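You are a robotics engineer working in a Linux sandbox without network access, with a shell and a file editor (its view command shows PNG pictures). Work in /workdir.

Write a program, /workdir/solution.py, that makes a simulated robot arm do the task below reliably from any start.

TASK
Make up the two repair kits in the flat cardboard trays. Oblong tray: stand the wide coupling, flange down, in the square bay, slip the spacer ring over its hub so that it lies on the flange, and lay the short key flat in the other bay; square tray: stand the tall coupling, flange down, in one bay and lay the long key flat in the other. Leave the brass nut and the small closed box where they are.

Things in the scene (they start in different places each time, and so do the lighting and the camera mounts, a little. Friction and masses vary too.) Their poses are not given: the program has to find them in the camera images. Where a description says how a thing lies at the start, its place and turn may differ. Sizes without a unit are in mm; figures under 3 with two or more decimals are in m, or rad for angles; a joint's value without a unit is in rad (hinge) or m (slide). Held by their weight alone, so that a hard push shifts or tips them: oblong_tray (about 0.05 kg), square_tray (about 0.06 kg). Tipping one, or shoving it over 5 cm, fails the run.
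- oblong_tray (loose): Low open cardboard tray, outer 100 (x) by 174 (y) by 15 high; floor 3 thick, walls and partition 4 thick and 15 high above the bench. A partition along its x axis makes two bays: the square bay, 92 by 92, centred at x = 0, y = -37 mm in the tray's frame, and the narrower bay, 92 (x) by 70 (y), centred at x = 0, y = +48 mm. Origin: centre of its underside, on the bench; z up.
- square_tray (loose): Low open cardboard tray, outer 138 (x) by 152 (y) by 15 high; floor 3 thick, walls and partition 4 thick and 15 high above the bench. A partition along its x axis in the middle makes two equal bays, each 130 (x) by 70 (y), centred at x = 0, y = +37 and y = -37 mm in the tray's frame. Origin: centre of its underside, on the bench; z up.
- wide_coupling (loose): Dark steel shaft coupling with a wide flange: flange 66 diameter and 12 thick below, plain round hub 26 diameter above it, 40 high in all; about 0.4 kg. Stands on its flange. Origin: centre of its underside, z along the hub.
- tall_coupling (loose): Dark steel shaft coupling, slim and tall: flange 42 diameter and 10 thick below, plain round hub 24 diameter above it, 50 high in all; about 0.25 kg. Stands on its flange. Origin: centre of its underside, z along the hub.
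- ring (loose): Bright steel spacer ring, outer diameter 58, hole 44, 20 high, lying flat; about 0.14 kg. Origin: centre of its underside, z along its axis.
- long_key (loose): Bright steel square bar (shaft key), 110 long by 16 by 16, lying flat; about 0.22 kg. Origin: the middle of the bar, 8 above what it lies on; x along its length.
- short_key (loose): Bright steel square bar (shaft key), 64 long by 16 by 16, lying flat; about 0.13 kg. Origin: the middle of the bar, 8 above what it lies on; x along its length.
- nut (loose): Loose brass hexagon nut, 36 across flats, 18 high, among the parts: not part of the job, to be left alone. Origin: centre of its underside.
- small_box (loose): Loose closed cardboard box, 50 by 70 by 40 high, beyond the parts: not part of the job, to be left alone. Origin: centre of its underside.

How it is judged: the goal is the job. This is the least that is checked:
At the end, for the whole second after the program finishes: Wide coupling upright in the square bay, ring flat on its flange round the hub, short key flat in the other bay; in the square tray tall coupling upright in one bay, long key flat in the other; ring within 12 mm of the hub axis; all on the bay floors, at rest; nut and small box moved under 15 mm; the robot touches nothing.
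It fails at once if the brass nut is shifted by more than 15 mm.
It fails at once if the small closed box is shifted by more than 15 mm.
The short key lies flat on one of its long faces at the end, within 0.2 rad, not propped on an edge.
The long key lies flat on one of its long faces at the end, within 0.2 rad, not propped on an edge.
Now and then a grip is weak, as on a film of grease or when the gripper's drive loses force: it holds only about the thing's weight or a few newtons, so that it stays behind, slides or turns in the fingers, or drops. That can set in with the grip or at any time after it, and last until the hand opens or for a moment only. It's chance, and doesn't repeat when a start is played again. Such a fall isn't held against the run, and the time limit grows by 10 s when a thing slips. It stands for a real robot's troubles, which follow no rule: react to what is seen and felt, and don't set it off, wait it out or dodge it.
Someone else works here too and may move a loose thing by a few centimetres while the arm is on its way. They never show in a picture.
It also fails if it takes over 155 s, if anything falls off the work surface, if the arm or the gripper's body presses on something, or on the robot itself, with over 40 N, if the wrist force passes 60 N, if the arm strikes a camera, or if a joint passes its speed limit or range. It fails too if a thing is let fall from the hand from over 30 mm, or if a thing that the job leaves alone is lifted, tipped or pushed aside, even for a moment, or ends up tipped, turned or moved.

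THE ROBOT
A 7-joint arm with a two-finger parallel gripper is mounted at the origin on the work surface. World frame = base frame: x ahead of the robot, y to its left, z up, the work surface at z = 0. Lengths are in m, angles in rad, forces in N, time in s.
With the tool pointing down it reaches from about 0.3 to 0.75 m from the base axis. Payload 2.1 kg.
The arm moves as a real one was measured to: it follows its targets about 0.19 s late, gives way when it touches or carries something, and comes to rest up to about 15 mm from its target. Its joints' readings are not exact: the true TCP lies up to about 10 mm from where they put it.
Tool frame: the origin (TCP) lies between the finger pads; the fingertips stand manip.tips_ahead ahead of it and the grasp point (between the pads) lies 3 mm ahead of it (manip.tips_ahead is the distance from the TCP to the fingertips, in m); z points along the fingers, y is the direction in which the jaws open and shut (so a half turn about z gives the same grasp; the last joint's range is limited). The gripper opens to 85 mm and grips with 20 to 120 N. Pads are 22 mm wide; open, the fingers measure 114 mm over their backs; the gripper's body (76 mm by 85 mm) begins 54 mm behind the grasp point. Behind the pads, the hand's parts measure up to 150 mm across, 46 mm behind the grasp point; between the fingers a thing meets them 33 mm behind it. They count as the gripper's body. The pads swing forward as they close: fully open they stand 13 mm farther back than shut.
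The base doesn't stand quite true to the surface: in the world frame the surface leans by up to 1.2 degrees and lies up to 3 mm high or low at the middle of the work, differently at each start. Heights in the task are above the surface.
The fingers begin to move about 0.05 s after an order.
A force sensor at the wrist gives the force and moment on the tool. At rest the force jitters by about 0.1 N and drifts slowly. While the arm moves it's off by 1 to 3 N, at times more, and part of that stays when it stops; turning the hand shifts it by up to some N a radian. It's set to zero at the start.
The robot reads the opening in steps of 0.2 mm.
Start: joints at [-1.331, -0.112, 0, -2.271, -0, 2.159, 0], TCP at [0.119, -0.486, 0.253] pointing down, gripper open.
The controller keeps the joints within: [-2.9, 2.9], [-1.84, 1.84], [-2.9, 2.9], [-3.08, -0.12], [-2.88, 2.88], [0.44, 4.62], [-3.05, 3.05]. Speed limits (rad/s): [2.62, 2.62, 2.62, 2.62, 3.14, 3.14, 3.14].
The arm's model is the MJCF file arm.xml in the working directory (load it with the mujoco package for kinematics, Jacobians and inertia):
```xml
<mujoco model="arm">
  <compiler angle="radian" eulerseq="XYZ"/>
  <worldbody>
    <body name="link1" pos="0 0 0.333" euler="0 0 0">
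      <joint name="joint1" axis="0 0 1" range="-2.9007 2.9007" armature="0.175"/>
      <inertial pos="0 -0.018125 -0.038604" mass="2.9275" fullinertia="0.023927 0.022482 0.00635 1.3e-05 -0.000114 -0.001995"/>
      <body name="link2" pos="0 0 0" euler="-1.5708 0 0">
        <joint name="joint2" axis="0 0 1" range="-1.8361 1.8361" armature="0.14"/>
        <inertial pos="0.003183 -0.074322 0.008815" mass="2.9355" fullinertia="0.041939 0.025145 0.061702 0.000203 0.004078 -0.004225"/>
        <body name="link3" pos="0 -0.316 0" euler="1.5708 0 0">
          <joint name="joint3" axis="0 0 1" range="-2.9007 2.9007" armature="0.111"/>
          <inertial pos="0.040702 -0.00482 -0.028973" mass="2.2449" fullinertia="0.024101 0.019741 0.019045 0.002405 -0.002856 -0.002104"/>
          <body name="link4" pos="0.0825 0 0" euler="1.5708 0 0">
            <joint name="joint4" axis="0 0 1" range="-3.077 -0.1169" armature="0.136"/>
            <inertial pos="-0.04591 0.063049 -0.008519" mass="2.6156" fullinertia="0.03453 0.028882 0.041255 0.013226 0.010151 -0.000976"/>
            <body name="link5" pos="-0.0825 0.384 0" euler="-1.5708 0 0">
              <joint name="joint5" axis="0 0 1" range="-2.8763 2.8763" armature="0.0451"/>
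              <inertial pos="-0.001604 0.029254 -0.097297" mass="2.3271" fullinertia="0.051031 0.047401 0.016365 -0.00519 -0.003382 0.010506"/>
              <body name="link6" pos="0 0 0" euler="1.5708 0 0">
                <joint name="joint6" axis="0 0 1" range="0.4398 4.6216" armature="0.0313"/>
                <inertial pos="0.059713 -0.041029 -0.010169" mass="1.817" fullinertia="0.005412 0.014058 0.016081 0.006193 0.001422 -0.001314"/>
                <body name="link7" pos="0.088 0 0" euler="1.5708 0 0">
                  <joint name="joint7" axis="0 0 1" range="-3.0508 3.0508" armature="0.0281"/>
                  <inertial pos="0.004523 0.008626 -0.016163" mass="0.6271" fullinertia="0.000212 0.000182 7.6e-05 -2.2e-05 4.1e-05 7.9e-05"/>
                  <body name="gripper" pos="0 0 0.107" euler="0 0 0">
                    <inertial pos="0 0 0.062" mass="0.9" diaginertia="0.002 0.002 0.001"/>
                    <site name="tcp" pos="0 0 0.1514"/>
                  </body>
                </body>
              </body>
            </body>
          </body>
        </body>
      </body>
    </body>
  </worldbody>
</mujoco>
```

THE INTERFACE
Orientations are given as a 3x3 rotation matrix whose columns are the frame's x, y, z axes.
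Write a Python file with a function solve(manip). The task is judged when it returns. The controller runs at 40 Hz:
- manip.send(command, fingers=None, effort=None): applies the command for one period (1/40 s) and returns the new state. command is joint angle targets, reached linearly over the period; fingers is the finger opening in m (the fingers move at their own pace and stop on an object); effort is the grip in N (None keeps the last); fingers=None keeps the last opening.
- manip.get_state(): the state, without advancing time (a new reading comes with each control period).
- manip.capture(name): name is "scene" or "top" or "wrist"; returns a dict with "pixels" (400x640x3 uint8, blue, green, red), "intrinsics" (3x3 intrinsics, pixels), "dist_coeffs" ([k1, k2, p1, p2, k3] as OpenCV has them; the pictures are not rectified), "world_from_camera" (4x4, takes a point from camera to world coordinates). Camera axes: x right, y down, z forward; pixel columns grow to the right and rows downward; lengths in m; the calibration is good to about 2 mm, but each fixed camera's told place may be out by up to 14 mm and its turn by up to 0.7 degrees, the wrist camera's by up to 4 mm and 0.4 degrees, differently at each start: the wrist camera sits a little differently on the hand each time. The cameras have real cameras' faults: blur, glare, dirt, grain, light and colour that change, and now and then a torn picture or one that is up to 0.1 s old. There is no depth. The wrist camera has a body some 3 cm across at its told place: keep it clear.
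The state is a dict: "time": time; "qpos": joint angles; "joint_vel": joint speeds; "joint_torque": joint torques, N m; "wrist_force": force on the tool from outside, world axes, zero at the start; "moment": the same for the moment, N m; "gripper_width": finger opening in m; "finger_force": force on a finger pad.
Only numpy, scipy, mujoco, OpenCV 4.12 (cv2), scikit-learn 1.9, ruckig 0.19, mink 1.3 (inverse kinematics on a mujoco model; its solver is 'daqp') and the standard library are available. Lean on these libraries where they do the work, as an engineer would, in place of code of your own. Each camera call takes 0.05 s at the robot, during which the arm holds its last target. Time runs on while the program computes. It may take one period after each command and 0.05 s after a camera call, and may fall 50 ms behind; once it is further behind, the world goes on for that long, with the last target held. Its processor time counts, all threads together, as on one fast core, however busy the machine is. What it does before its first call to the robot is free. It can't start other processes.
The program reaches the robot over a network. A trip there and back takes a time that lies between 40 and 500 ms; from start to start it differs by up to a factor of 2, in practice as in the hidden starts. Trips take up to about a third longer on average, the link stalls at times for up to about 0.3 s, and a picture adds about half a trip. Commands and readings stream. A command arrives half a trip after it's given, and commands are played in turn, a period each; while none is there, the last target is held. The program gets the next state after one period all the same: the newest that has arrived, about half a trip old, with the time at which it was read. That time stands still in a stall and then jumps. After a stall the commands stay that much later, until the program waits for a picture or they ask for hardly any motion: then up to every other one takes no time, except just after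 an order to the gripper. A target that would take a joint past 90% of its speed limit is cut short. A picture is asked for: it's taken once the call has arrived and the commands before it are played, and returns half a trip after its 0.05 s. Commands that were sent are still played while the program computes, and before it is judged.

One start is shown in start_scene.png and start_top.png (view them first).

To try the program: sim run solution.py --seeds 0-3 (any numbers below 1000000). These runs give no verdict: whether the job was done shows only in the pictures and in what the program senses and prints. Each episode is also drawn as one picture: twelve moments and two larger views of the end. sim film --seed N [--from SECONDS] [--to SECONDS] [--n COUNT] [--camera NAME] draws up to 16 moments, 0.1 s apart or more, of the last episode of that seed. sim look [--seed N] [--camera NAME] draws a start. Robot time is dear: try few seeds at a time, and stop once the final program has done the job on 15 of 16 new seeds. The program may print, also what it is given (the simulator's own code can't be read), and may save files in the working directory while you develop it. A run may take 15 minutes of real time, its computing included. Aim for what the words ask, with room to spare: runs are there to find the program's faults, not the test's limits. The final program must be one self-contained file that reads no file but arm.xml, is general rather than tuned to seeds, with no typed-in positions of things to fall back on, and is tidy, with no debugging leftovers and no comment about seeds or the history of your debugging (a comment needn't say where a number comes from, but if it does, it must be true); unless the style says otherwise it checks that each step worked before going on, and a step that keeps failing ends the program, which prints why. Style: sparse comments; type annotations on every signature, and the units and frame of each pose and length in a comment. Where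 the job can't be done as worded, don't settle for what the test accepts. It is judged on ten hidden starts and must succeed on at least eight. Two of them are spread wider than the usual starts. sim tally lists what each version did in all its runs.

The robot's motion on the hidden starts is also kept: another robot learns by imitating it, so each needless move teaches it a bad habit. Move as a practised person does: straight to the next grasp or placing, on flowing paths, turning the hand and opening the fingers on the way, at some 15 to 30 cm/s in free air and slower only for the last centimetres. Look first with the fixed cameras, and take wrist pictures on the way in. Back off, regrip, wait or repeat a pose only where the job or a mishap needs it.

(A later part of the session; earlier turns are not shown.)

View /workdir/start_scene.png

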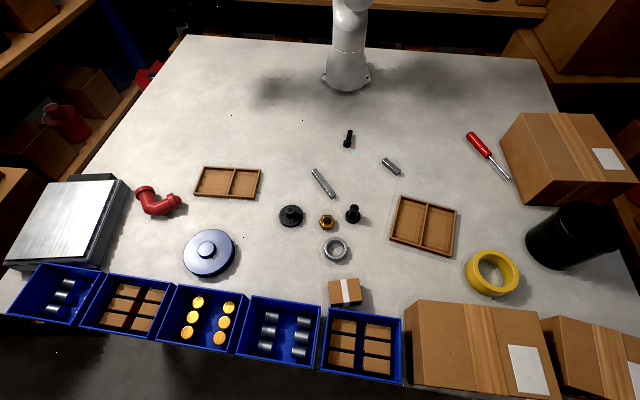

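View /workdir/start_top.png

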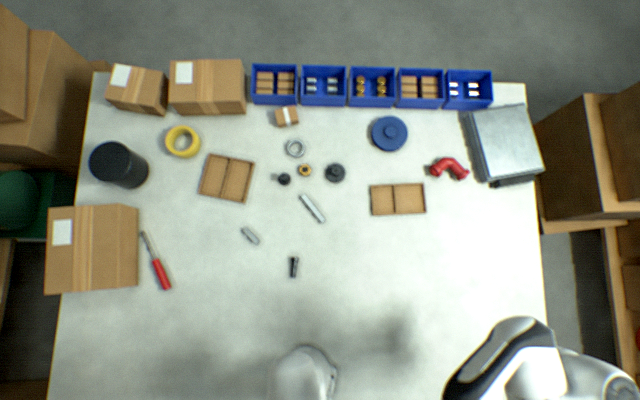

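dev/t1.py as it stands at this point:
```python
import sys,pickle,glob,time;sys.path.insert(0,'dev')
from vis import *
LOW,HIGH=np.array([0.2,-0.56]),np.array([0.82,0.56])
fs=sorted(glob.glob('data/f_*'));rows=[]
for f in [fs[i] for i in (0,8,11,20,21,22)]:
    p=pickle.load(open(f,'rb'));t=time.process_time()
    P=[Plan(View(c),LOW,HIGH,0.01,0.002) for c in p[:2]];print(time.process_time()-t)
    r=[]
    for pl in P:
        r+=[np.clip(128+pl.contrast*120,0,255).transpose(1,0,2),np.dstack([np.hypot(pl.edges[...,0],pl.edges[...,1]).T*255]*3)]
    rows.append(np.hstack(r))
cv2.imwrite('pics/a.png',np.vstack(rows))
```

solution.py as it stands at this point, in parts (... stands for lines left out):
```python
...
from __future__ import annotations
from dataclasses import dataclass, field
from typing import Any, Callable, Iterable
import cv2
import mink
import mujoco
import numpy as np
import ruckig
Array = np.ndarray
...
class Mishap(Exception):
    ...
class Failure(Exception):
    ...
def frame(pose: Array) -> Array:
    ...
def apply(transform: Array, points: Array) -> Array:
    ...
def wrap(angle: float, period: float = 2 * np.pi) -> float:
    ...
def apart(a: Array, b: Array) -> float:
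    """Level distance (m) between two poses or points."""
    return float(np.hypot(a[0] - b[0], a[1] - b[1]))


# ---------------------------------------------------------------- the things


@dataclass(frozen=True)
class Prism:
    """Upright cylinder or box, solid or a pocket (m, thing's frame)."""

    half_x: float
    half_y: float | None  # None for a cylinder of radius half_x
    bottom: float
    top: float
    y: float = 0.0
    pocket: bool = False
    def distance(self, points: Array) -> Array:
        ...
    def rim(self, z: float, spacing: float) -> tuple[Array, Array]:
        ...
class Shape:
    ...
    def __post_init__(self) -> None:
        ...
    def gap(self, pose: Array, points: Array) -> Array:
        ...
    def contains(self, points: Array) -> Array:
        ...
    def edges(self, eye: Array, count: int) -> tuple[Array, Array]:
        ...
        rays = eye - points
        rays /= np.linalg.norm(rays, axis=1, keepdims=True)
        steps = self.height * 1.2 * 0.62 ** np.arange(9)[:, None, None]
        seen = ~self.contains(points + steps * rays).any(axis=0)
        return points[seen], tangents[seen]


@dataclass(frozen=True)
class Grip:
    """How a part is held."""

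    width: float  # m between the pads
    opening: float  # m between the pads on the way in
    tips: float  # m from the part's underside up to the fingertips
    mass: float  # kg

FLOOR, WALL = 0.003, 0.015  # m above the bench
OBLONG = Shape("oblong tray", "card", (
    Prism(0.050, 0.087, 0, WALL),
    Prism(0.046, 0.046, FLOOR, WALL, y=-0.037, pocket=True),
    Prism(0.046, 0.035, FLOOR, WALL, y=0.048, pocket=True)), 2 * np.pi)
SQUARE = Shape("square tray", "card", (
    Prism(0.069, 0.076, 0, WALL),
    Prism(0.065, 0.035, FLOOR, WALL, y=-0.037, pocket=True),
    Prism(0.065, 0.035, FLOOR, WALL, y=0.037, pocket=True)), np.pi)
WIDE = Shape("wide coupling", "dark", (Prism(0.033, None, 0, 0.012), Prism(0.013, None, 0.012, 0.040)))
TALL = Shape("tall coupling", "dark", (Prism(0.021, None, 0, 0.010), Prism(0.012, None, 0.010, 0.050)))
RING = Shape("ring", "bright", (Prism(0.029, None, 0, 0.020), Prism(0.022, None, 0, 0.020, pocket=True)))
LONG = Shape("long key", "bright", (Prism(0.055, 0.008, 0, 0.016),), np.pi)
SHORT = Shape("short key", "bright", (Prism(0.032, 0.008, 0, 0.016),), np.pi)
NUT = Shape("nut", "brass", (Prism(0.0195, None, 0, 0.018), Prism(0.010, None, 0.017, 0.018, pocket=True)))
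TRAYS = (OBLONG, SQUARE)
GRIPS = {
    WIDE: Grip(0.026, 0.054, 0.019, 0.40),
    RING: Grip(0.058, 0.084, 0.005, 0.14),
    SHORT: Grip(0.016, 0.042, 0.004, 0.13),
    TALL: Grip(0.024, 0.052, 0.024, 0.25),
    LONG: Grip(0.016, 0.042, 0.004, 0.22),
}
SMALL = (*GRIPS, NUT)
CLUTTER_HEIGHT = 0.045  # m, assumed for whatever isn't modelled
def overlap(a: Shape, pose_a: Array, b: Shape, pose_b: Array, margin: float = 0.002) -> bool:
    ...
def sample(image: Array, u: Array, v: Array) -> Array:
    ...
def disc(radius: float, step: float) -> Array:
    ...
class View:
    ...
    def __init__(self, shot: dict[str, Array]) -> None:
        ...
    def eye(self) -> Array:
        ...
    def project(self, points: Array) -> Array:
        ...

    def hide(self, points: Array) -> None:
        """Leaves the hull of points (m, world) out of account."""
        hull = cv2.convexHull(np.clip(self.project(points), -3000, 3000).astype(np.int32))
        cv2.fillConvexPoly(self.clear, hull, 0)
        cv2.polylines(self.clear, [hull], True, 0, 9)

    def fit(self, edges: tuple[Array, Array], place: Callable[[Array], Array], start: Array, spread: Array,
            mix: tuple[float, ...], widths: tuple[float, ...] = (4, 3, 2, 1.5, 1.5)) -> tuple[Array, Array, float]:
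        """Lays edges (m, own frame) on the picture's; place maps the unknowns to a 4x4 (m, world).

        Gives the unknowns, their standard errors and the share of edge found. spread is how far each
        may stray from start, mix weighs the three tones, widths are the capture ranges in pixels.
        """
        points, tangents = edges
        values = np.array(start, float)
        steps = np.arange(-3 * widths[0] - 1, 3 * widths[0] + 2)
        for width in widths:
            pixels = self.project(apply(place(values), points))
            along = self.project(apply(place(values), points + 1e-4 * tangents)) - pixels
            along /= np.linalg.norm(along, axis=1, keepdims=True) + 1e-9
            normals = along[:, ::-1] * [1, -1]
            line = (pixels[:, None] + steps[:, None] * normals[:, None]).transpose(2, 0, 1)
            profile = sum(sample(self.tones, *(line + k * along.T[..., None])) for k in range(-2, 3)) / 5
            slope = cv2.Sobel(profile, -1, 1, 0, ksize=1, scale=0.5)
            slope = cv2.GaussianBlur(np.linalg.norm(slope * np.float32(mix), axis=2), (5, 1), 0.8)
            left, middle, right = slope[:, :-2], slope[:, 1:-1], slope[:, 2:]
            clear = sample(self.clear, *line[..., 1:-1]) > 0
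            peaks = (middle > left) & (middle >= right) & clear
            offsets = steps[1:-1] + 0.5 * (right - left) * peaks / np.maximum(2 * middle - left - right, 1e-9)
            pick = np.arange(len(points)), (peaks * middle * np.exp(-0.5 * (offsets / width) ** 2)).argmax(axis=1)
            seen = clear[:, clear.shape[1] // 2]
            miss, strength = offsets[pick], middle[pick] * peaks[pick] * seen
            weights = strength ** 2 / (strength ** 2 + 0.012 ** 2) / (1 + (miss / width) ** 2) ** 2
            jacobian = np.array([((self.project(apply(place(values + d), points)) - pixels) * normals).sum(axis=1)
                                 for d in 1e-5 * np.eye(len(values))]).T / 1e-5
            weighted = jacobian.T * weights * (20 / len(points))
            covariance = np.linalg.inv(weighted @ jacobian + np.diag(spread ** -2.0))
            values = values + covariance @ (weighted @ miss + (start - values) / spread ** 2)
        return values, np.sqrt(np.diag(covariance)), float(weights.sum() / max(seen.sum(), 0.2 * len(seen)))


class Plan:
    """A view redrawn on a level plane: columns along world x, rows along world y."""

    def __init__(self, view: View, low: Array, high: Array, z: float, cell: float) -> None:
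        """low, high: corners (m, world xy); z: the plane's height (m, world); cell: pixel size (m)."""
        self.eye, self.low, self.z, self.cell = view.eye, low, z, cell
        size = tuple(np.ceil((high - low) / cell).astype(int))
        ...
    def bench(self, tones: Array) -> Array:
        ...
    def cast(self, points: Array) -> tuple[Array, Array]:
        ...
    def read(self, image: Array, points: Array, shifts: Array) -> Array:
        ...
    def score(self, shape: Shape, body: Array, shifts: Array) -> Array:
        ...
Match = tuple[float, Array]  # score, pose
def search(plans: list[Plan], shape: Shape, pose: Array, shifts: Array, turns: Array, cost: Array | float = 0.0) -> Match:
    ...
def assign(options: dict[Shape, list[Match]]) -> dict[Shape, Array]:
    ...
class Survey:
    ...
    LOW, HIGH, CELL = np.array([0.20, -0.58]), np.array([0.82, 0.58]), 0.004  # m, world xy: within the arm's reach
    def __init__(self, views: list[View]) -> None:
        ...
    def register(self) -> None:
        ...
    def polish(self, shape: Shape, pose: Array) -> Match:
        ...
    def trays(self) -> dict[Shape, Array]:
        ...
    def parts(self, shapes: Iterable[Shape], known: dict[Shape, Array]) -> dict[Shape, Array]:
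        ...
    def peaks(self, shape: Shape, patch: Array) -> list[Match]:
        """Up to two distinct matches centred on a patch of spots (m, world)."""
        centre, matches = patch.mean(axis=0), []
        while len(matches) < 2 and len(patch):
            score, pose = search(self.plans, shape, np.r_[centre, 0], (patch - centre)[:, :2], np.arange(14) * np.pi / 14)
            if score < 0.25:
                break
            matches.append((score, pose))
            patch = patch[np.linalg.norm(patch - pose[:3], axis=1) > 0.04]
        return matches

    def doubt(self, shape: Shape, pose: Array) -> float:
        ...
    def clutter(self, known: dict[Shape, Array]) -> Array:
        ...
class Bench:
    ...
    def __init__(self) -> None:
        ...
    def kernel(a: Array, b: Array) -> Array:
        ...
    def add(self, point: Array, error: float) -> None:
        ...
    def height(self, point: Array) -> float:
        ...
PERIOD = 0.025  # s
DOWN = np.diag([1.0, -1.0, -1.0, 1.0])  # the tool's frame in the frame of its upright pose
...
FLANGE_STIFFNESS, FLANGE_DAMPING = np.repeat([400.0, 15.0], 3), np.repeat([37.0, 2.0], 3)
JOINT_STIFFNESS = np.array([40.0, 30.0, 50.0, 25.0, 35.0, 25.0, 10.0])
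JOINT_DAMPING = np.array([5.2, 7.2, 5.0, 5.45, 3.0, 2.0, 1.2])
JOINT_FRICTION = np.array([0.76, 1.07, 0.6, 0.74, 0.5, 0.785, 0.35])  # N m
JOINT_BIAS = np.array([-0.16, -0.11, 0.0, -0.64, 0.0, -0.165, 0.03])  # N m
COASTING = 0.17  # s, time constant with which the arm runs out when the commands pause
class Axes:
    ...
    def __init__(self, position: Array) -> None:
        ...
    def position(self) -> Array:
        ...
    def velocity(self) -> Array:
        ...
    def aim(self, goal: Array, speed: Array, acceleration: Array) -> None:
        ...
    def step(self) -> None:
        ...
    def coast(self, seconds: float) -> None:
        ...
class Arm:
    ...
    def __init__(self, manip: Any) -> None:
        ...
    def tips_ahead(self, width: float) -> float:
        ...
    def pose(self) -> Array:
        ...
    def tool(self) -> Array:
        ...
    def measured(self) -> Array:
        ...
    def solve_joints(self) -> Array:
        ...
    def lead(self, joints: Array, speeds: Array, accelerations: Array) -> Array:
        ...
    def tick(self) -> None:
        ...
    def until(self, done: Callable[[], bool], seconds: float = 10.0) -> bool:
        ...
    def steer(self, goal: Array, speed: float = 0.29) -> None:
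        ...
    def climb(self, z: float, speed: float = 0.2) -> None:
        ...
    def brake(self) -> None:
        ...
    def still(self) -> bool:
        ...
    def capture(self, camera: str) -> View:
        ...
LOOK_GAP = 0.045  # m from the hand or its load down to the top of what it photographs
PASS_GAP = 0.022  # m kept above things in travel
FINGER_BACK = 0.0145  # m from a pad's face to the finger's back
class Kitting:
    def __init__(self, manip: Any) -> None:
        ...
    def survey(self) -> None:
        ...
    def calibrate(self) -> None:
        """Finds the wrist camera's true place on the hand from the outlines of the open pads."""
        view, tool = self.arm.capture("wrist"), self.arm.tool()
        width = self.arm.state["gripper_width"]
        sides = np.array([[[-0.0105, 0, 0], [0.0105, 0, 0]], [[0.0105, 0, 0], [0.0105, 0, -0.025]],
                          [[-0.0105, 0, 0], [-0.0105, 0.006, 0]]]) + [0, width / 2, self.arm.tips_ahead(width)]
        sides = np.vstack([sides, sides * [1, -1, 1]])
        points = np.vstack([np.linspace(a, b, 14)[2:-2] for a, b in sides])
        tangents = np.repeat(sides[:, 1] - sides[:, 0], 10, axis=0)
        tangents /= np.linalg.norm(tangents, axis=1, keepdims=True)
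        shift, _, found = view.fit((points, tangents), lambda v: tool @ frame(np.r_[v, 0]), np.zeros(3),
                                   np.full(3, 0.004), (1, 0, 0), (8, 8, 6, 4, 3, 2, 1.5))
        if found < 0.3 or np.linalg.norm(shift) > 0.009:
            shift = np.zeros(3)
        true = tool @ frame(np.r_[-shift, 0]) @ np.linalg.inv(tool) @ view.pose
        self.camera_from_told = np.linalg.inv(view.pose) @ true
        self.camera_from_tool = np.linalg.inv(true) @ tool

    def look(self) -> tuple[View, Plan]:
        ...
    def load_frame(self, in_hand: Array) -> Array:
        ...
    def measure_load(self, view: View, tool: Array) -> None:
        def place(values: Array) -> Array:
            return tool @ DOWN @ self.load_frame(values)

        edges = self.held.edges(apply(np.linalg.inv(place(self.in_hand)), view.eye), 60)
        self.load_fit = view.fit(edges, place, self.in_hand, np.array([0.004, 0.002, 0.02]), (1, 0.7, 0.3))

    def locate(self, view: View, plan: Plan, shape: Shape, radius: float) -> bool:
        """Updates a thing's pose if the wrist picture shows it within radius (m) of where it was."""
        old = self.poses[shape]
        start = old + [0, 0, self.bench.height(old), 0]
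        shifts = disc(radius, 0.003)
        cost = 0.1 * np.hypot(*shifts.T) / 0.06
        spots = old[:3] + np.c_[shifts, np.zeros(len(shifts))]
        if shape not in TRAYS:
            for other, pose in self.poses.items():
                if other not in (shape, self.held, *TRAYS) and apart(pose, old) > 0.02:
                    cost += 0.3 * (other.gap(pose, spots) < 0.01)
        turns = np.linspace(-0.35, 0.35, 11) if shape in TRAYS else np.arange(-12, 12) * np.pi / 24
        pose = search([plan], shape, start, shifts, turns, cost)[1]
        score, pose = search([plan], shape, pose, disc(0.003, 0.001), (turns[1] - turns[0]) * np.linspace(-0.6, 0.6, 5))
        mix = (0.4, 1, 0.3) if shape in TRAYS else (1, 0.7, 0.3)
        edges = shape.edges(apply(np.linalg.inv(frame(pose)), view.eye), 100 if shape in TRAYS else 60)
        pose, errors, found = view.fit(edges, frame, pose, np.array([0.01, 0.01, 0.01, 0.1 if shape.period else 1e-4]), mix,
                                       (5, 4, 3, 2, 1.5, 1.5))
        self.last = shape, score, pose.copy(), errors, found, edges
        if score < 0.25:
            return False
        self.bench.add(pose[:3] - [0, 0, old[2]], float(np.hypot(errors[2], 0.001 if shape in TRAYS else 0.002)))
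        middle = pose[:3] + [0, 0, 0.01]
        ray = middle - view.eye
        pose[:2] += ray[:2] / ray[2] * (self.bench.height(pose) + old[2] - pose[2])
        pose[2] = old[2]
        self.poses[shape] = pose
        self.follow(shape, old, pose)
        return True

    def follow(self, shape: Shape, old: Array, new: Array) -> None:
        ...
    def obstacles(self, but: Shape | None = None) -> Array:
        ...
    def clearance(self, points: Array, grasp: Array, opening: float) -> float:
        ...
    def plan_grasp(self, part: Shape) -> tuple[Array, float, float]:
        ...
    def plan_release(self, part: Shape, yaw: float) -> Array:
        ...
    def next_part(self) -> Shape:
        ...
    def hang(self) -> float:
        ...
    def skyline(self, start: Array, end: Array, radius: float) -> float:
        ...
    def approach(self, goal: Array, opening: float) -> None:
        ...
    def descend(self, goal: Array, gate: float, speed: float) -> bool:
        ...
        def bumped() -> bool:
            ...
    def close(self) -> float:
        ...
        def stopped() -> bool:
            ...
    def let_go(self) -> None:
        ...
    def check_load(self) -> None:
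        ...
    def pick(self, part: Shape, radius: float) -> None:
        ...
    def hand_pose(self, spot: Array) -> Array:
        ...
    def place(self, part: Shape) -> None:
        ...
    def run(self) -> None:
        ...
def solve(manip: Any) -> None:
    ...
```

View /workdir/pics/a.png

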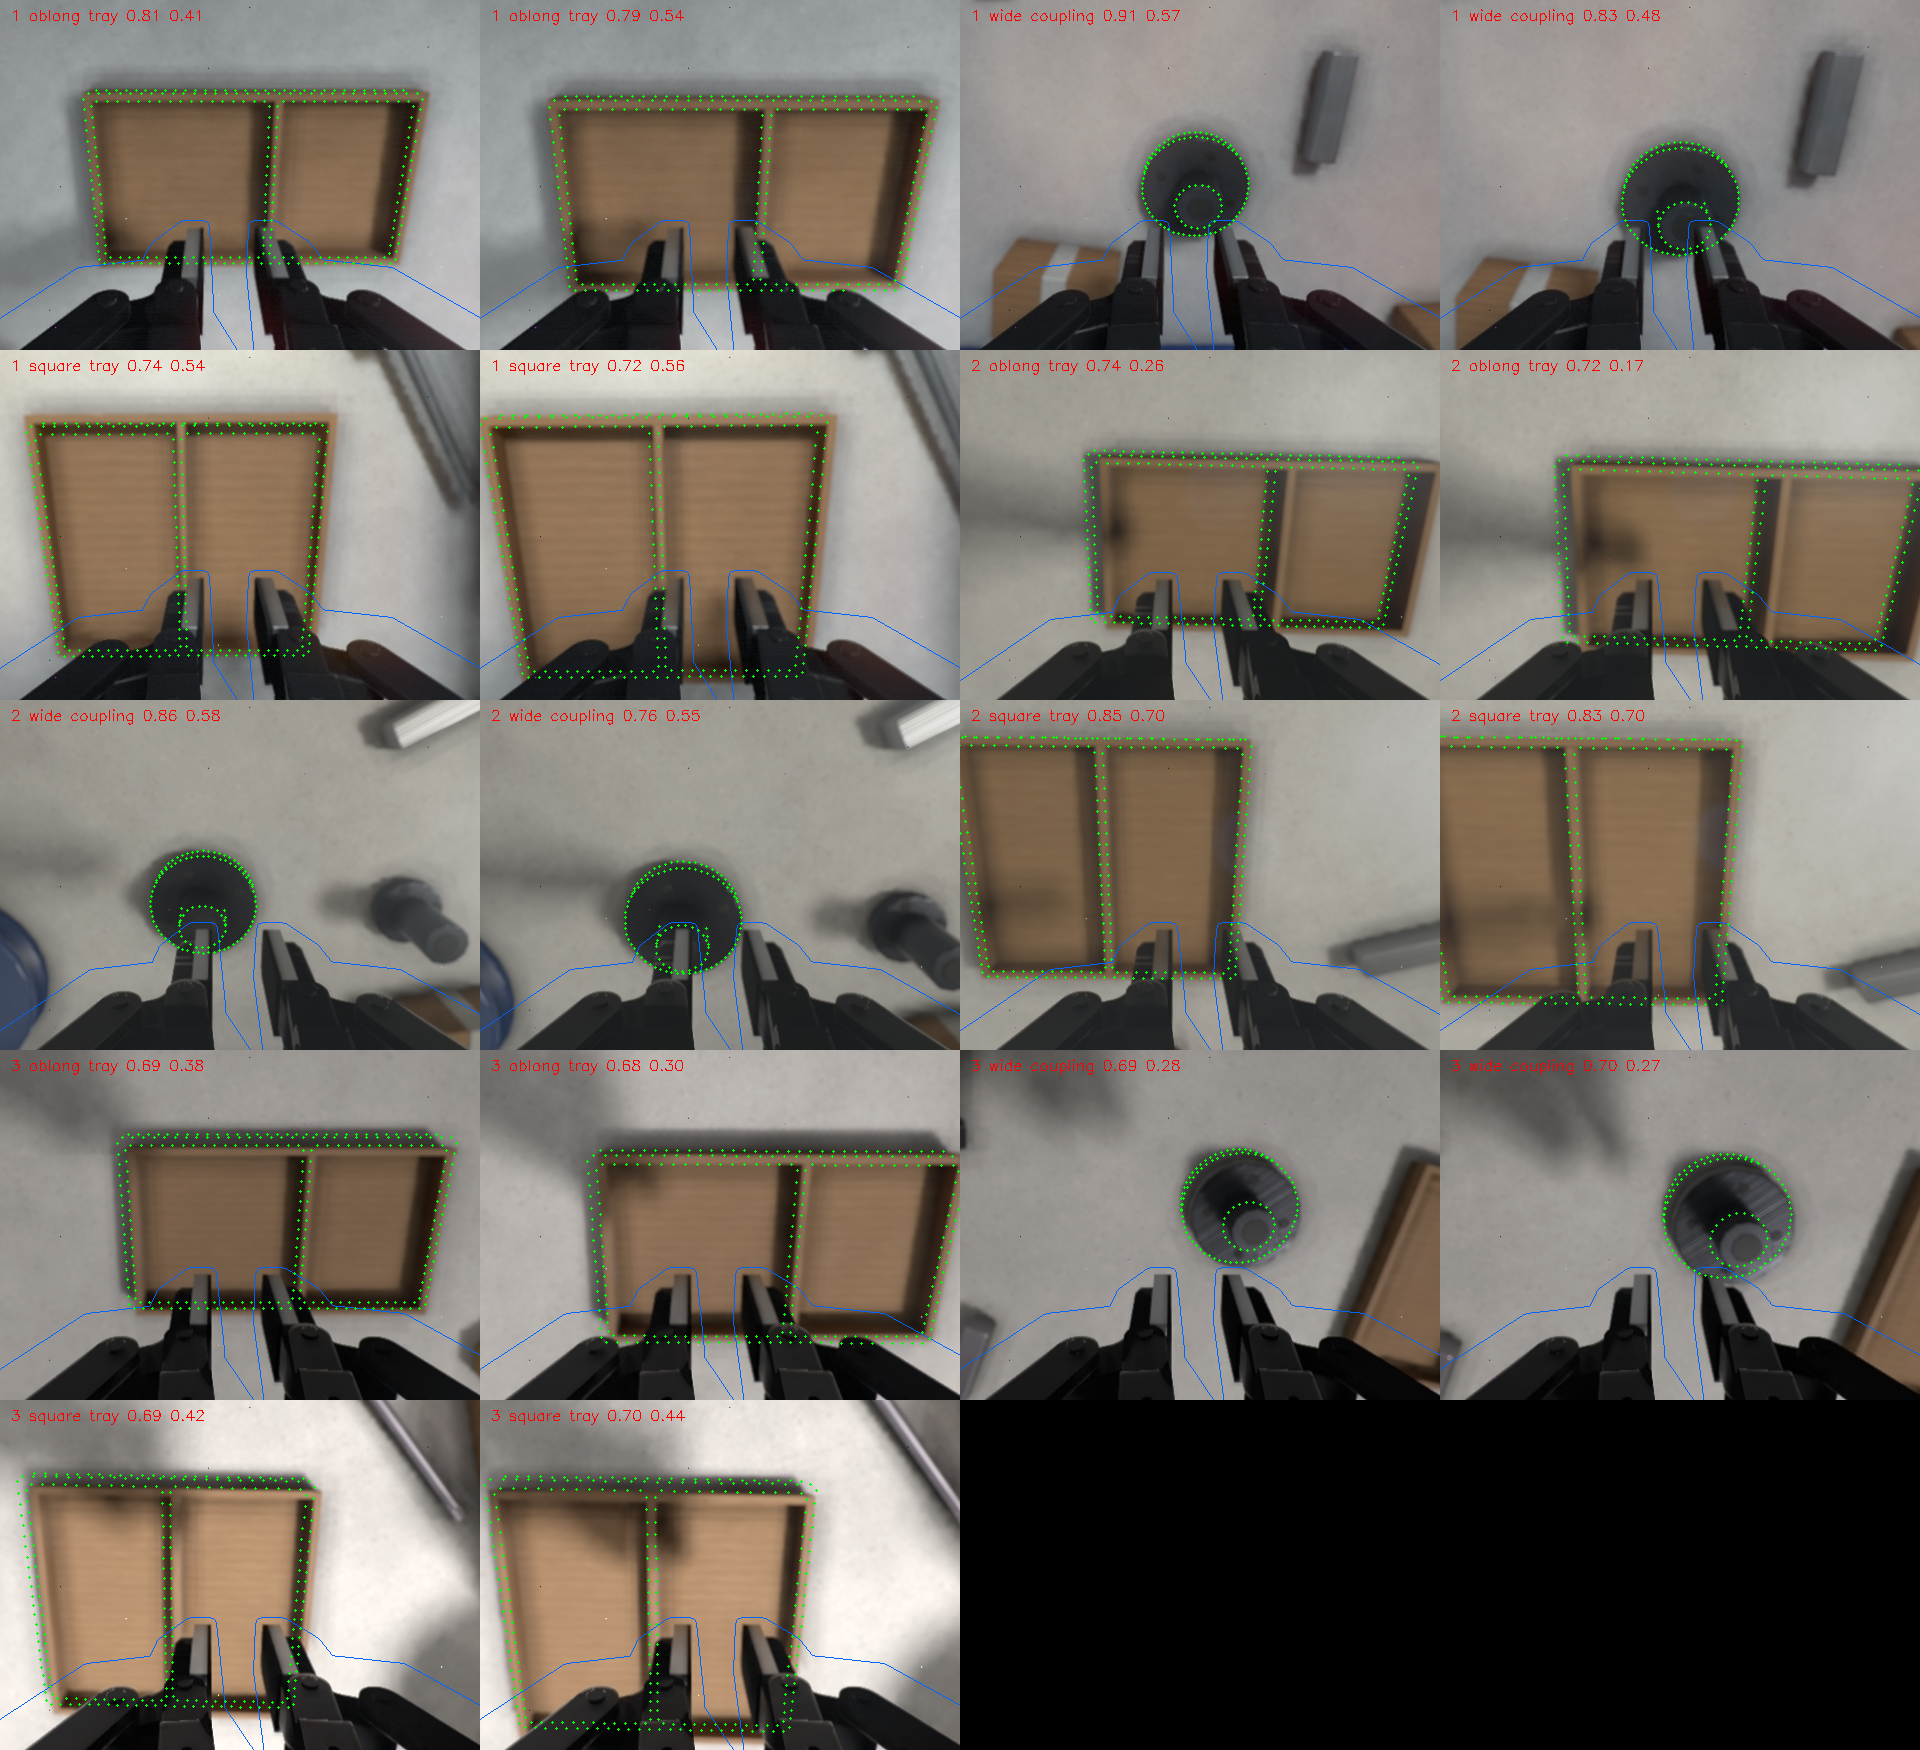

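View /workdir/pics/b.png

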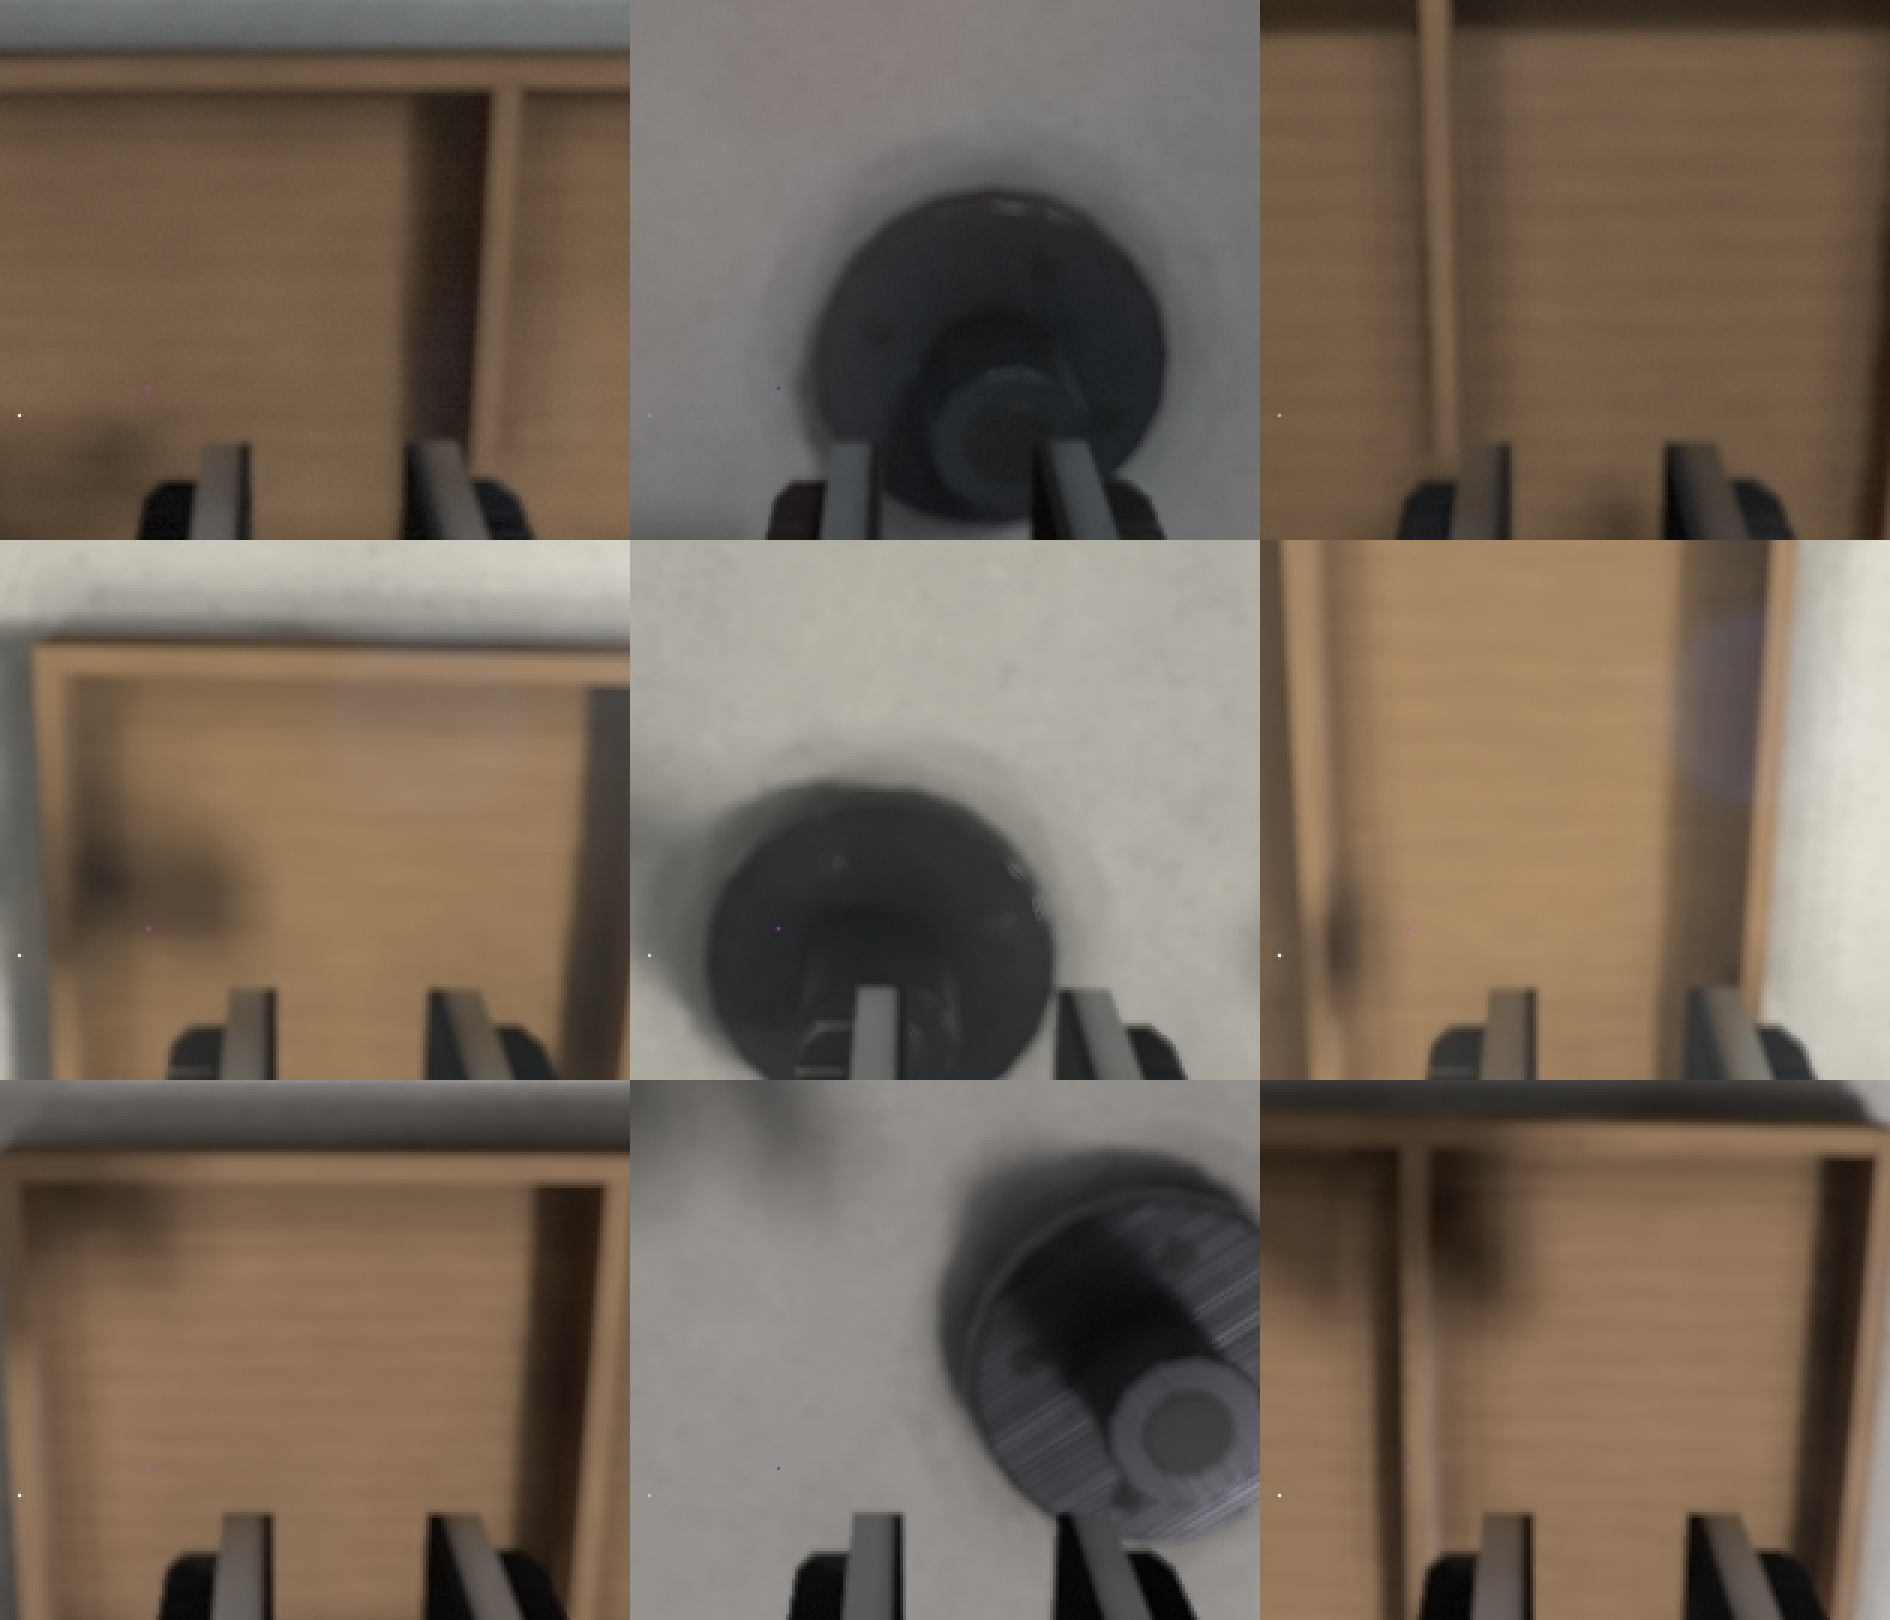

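```bash
cd /workdir; python - <<'E'
s=open('solution.py').read()
s=s.replace('''

@dataclass(frozen=True)
class Grip:''','''
    def silhouette(self, eye: Array) -> tuple[Array, Array]:
        """Points and anticlockwise tangents of the foot prism's outline seen from eye (m, thing's frame)."""
        points, tangents = self.prisms[0].rim(0.0, 0.005)
        points[np.cross(eye - points, tangents)[:, 2] < 0, 2] = self.prisms[0].top
        return points, tangents


@dataclass(frozen=True)
class Grip:''')
a=s.index("    def fit(self");b=s.index("class Plan:")
s=s[:a]+'''    def steps(self, profile: Array, warm: bool) -> Array:
        """Edge strength along rows of tones: a rise in warmth, or else any sharp step, as shadows are soft."""
        light = np.exp(GAM[int(warm)] * (profile[..., 0] - profile[..., 0].mean(axis=1, keepdims=True)))
        if warm:
            warmth = profile[..., 1] - np.percentile(profile[..., 1], 10, axis=1, keepdims=True)
            return cv2.GaussianBlur(np.maximum(np.gradient(warmth * light, axis=1), 0), (7, 1), 1.2)
        slope = np.gradient(np.dstack([light / GAM[0], 0.6 * profile[..., 1]]), axis=1)
        fine, coarse = (np.linalg.norm(cv2.GaussianBlur(slope, (13, 1), blur), axis=2) for blur in (0.8, 2.5))
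        return 2 * np.maximum(fine - 0.9 * coarse, 0)

    def fit(self, edges: tuple[Array, Array], place: Callable[[Array], Array], start: Array, spread: Array,
            widths: tuple[float, ...], warm: bool = False) -> tuple[Array, Array, float]:
        """Lays edges (m, own frame) on the picture's; place maps the unknowns to a 4x4 (m, world).

        Gives the unknowns, their standard errors and the share of edge found. spread is how far each
        may stray from start; widths are the capture ranges (pixels) of the rounds.
        """
        points, tangents = edges
        values = np.array(start, float)
        for width in widths:
            body = place(values)
            pixels = self.project(apply(body, points))
            along = self.project(apply(body, points + 1e-4 * tangents)) - pixels
            along /= np.linalg.norm(along, axis=1, keepdims=True) + 1e-9
            normals = along[:, ::-1] * [1, -1]
            reach = int(2 * width) + 5
            across = np.arange(-reach, reach + 1)
            line = (pixels[:, None] + across[:, None] * normals[:, None]).transpose(2, 0, 1).astype(np.float32)
            strength = self.steps(sum(sample(self.tones, *(line + k * along.T[..., None])) for k in (-2, 0, 2)) / 3, warm)
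            left, middle, right = strength[:, :-2], strength[:, 1:-1], strength[:, 2:]
            clear = sample(self.clear, *line[..., 1:-1]) > 0
            seen = clear[:, reach - 1]
            peaks = middle * ((middle > left) & (middle >= right) & clear & seen[:, None])
            offsets = across[1:-1] + 0.5 * (right - left) * (peaks > 0) / np.maximum(2 * middle - left - right, 1e-9)
            pick = np.arange(len(points)), (peaks * np.exp(-0.5 * (offsets / width) ** 2)).argmax(axis=1)
            weights = peaks[pick] / (peaks[pick] + 0.012) / (1 + (offsets[pick] / width) ** 2) ** 2
            jacobian = np.array([((self.project(apply(place(values + d), points)) - pixels) * normals).sum(axis=1)
                                 for d in 1e-5 * np.eye(len(values))]).T / 1e-5
            weighted = jacobian.T * weights * (20 / len(points))
            covariance = np.linalg.inv(weighted @ jacobian + np.diag(spread ** -2.0))
            values = values + covariance @ (weighted @ offsets[pick] + (start - values) / spread ** 2)
        return values, np.sqrt(np.diag(covariance)), float(weights.sum() / max(seen.sum(), 0.2 * len(seen)))

    def settle(self, shape: Shape, pose: Array) -> tuple[Array, Array, float]:
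        """Refines a rough pose; gives the pose, its standard errors and the share of edge found."""
        eye = apply(np.linalg.inv(frame(pose)), self.eye)
        spread = np.array([0.01, 0.01, 0.008, 0.1 if shape.period else 1e-4])
        if shape in TRAYS:
            return self.fit(shape.silhouette(eye), frame, pose, spread, (14, 10, 6, 4, 3, 2), warm=True)
        edges = shape.edges(eye, 50)
        starts = pose + np.c_[disc(0.004, 0.004), np.zeros((9, 2))]
        pose = max((self.fit(edges, frame, s, spread, (4, 3, 2)) for s in starts), key=lambda f: f[2])[0]
        return self.fit(edges, frame, pose, spread, (2, 1.5, 1.5))


GAM=[1.0,1.0]
'''+s[b:]
a=s.index("        mix = (0.4");b=s.index("        if score < 0.25:\n            return False")
s=s[:a]+"        pose, errors, found = view.settle(shape, pose)\n"+s[b:]
s=s.replace("np.full(3, 0.004), (1, 0, 0), (8, 8, 6, 4, 3, 2, 1.5))","np.full(3, 0.004), (8, 8, 6, 4, 3, 2, 1.5))")
s=s.replace("np.array([0.004, 0.002, 0.02]), (1, 0.7, 0.3))","np.array([0.005, 0.005, 0.03]), (5, 4, 3, 2, 1.5))")
open('solution.py','w').write(s)
E
cat > dev/rp.py <<'E'
import sys,pickle,time,types;sys.path.insert(0,'.')
import solution as S;from solution import *
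np.set_printoptions(precision=1,suppress=True,floatmode='fixed',linewidth=200)
NAMES={s.name:s for s in (*TRAYS,*SMALL)}
FIT=[];_fit=View.fit
def fit(self,edges,place,*a,**k):
    r=_fit(self,edges,place,*a,**k);FIT.append(((r[0].copy(),r[1],r[2]),edges,place(r[0])));return r
View.fit=fit
SR=[];_s=S.search
def se(*a,**k):r=_s(*a,**k);SR.append(r);return r
S.search=se
class M:
    tips_ahead=0.022
    def get_state(s):return s.c['state']
    def capture(s,n):return s.c
def replay(f,rows=None):
    log,pics,EV=pickle.load(open(f,'rb'));m=M();m.c=pics[0];K=Kitting(m);K.calibrate();out=[]
    cal=(np.linalg.inv(K.camera_from_tool)[:3,3]-[-0.0792,0.0112,-0.1198])*1e3;calf=FIT[-1][0][2]
    for k,c in enumerate(pics):
        ev=[e for e in EV if e['pic']==k and e['kind']=='loc']
        if not ev:continue
        p=ev[0]['pre'];m.c=c;K.arm.state=c['state']
        K.poses={NAMES[n]:v.copy() for n,v in p['poses'].items()};K.held=NAMES.get(p['held']);K.in_hand=p['in_hand'].copy();K.bench.samples=p['bench']
        FIT.clear();t=time.process_time();view,plan=K.look();draw=[(FIT[-1],(0,255,255))] if FIT else [];txt=[]
        ld=(FIT[-1][0][0]-p['in_hand'])*1e3 if FIT else None
        for e in ev:
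            FIT.clear();ok=K.locate(view,plan,NAMES[e['shape']],e['pre']['radius'])
            if not FIT:continue
            draw.append((FIT[-1],(0,255,0)))
            out.append(dict(shape=e['shape'],z=(FIT[-1][0][0][2]-p['poses'][e['shape']][2])*1e3,pose=FIT[-1][0][0],found=FIT[-1][0][2],score=SR[-1][0],load=ld,ms=(time.process_time()-t)*1e3,ok=ok))
            txt.append(f"{f[-7:-4]} {e['shape']} {SR[-1][0]:.2f} {FIT[-1][0][2]:.2f} z{out[-1]['z']:.1f}")
        if rows is not None:
            im=cv2.undistort(c['pixels'],c['intrinsics'],c['dist_coeffs']);im=np.clip(im*(140/np.median(im)),0,255).astype(np.uint8)
            for (r,edges,body),col in draw:
                for a in view.project(apply(body,edges[0])):cv2.circle(im,tuple(np.round(a).astype(int)),1,col,-1)
            for n,x in enumerate(txt):cv2.putText(im,x,(120,50+16*n),0,0.5,(0,0,255))
            rows.append(im[30:380,110:590])
    return cal,calf,out
def save(rows):
    while len(rows)%4:rows.append(rows[0]*0)
    cv2.imwrite('pics/a.png',np.vstack([np.hstack(rows[i:i+4]) for i in range(0,len(rows),4)]))
if __name__=='__main__':
    rows=[]
    for f in sys.argv[1:]:
        cal,cf,out=replay(f,rows);print(f,cal,round(cf,2))
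        for o in out:print('  ',o['shape'][:6],o['ok'],f"s{o['score']:.2f} f{o['found']:.2f} z{o['z']:.1f} {o['ms']:.0f}ms",o['pose'][:2]*1e3,o['load'])
    save(rows)
E
cat > dev/t4.py <<'E'
import sys;sys.path.insert(0,'dev')
from rp import *
touch={1:[6.6,2.9,6.2],2:[6.7,4.55,-0.65],3:[-0.4,-1.1,2.4]}
for g in (0.01,1,2,3):
    S.GAM[:]=g,g;rows=[] if g==1 else None
    for s in touch:
        cal,cf,out=replay(f'data/e/r_00{s}.pkl',rows)
        print(g,s,cal,round(cf,2),np.array([o['z'] for o in out])-np.repeat(touch[s],2),np.array([o['found']*100 for o in out]),int(max(o['ms'] for o in out)))
    if rows:save(rows)
E
OMP_NUM_THREADS=1 python dev/t4.py
```

View /workdir/pics/a.png

```text
0.01 1 [-3.2 -3.9  1.0] 0.63 [-2.7 -2.6 -7.3 -8.0 -2.5 -2.5] [75.7 73.5 53.1 49.1 81.7 81.5] 35
0.01 2 [-4.7 -0.7 -0.0] 0.64 [-21.0 -19.5  -8.9  -8.2  -2.0  -2.0] [60.7 58.3 51.8 50.4 77.8 78.1] 31
0.01 3 [-1.4 -1.1  2.0] 0.67 [-5.4 -2.7 -4.8 -4.6 -2.8 -3.3] [70.8 65.5 56.7 49.3 63.7 63.8] 33
1 1 [-3.3 -3.9  0.7] 0.66 [-2.2 -2.1 -6.1 -7.2 -1.8 -1.9] [74.4 71.0 51.5 49.3 79.7 80.0] 31
1 2 [-4.8 -0.7 -0.2] 0.66 [-22.0 -20.5  -7.4  -6.9  -1.5  -1.6] [64.3 60.8 51.8 50.1 74.2 75.3] 32
1 3 [-1.4 -1.1  1.7] 0.7 [-5.2 -2.5 -4.0 -4.1 -2.4 -2.9] [71.2 66.9 57.3 53.4 64.4 63.9] 32
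2 1 [-3.4 -3.8  0.5] 0.69 [-1.5 -1.6 -4.9 -6.0 -1.0 -1.1] [73.6 69.5 48.9 47.6 77.1 78.0] 30
2 2 [-4.8 -0.7 -0.4] 0.69 [-22.7 -21.1  -5.8  -5.3  -1.0  -1.2] [68.9 68.6 51.7 49.8 69.2 70.3] 30
2 3 [-1.5 -1.1  1.5] 0.74 [-4.9 -2.1 -3.2 -3.4 -2.1 -2.6] [70.3 70.0 57.7 54.4 66.4 62.2] 31
3 1 [-3.4 -3.8  0.3] 0.72 [-0.9 -1.0 -4.0 -4.7 -0.1 -0.3] [73.4 70.9 45.2 46.6 74.2 75.0] 33
3 2 [-4.9 -0.7 -0.6] 0.72 [-23.1 -21.5  -4.3  -3.8  -0.7  -0.8] [71.0 71.7 51.6 48.1 63.9 64.6] 30
3 3 [-1.6 -1.1  1.3] 0.76 [-4.6 -1.8 -2.5 -2.8 -1.9 -2.2] [71.1 72.6 56.4 54.6 66.7 60.5] 29
```

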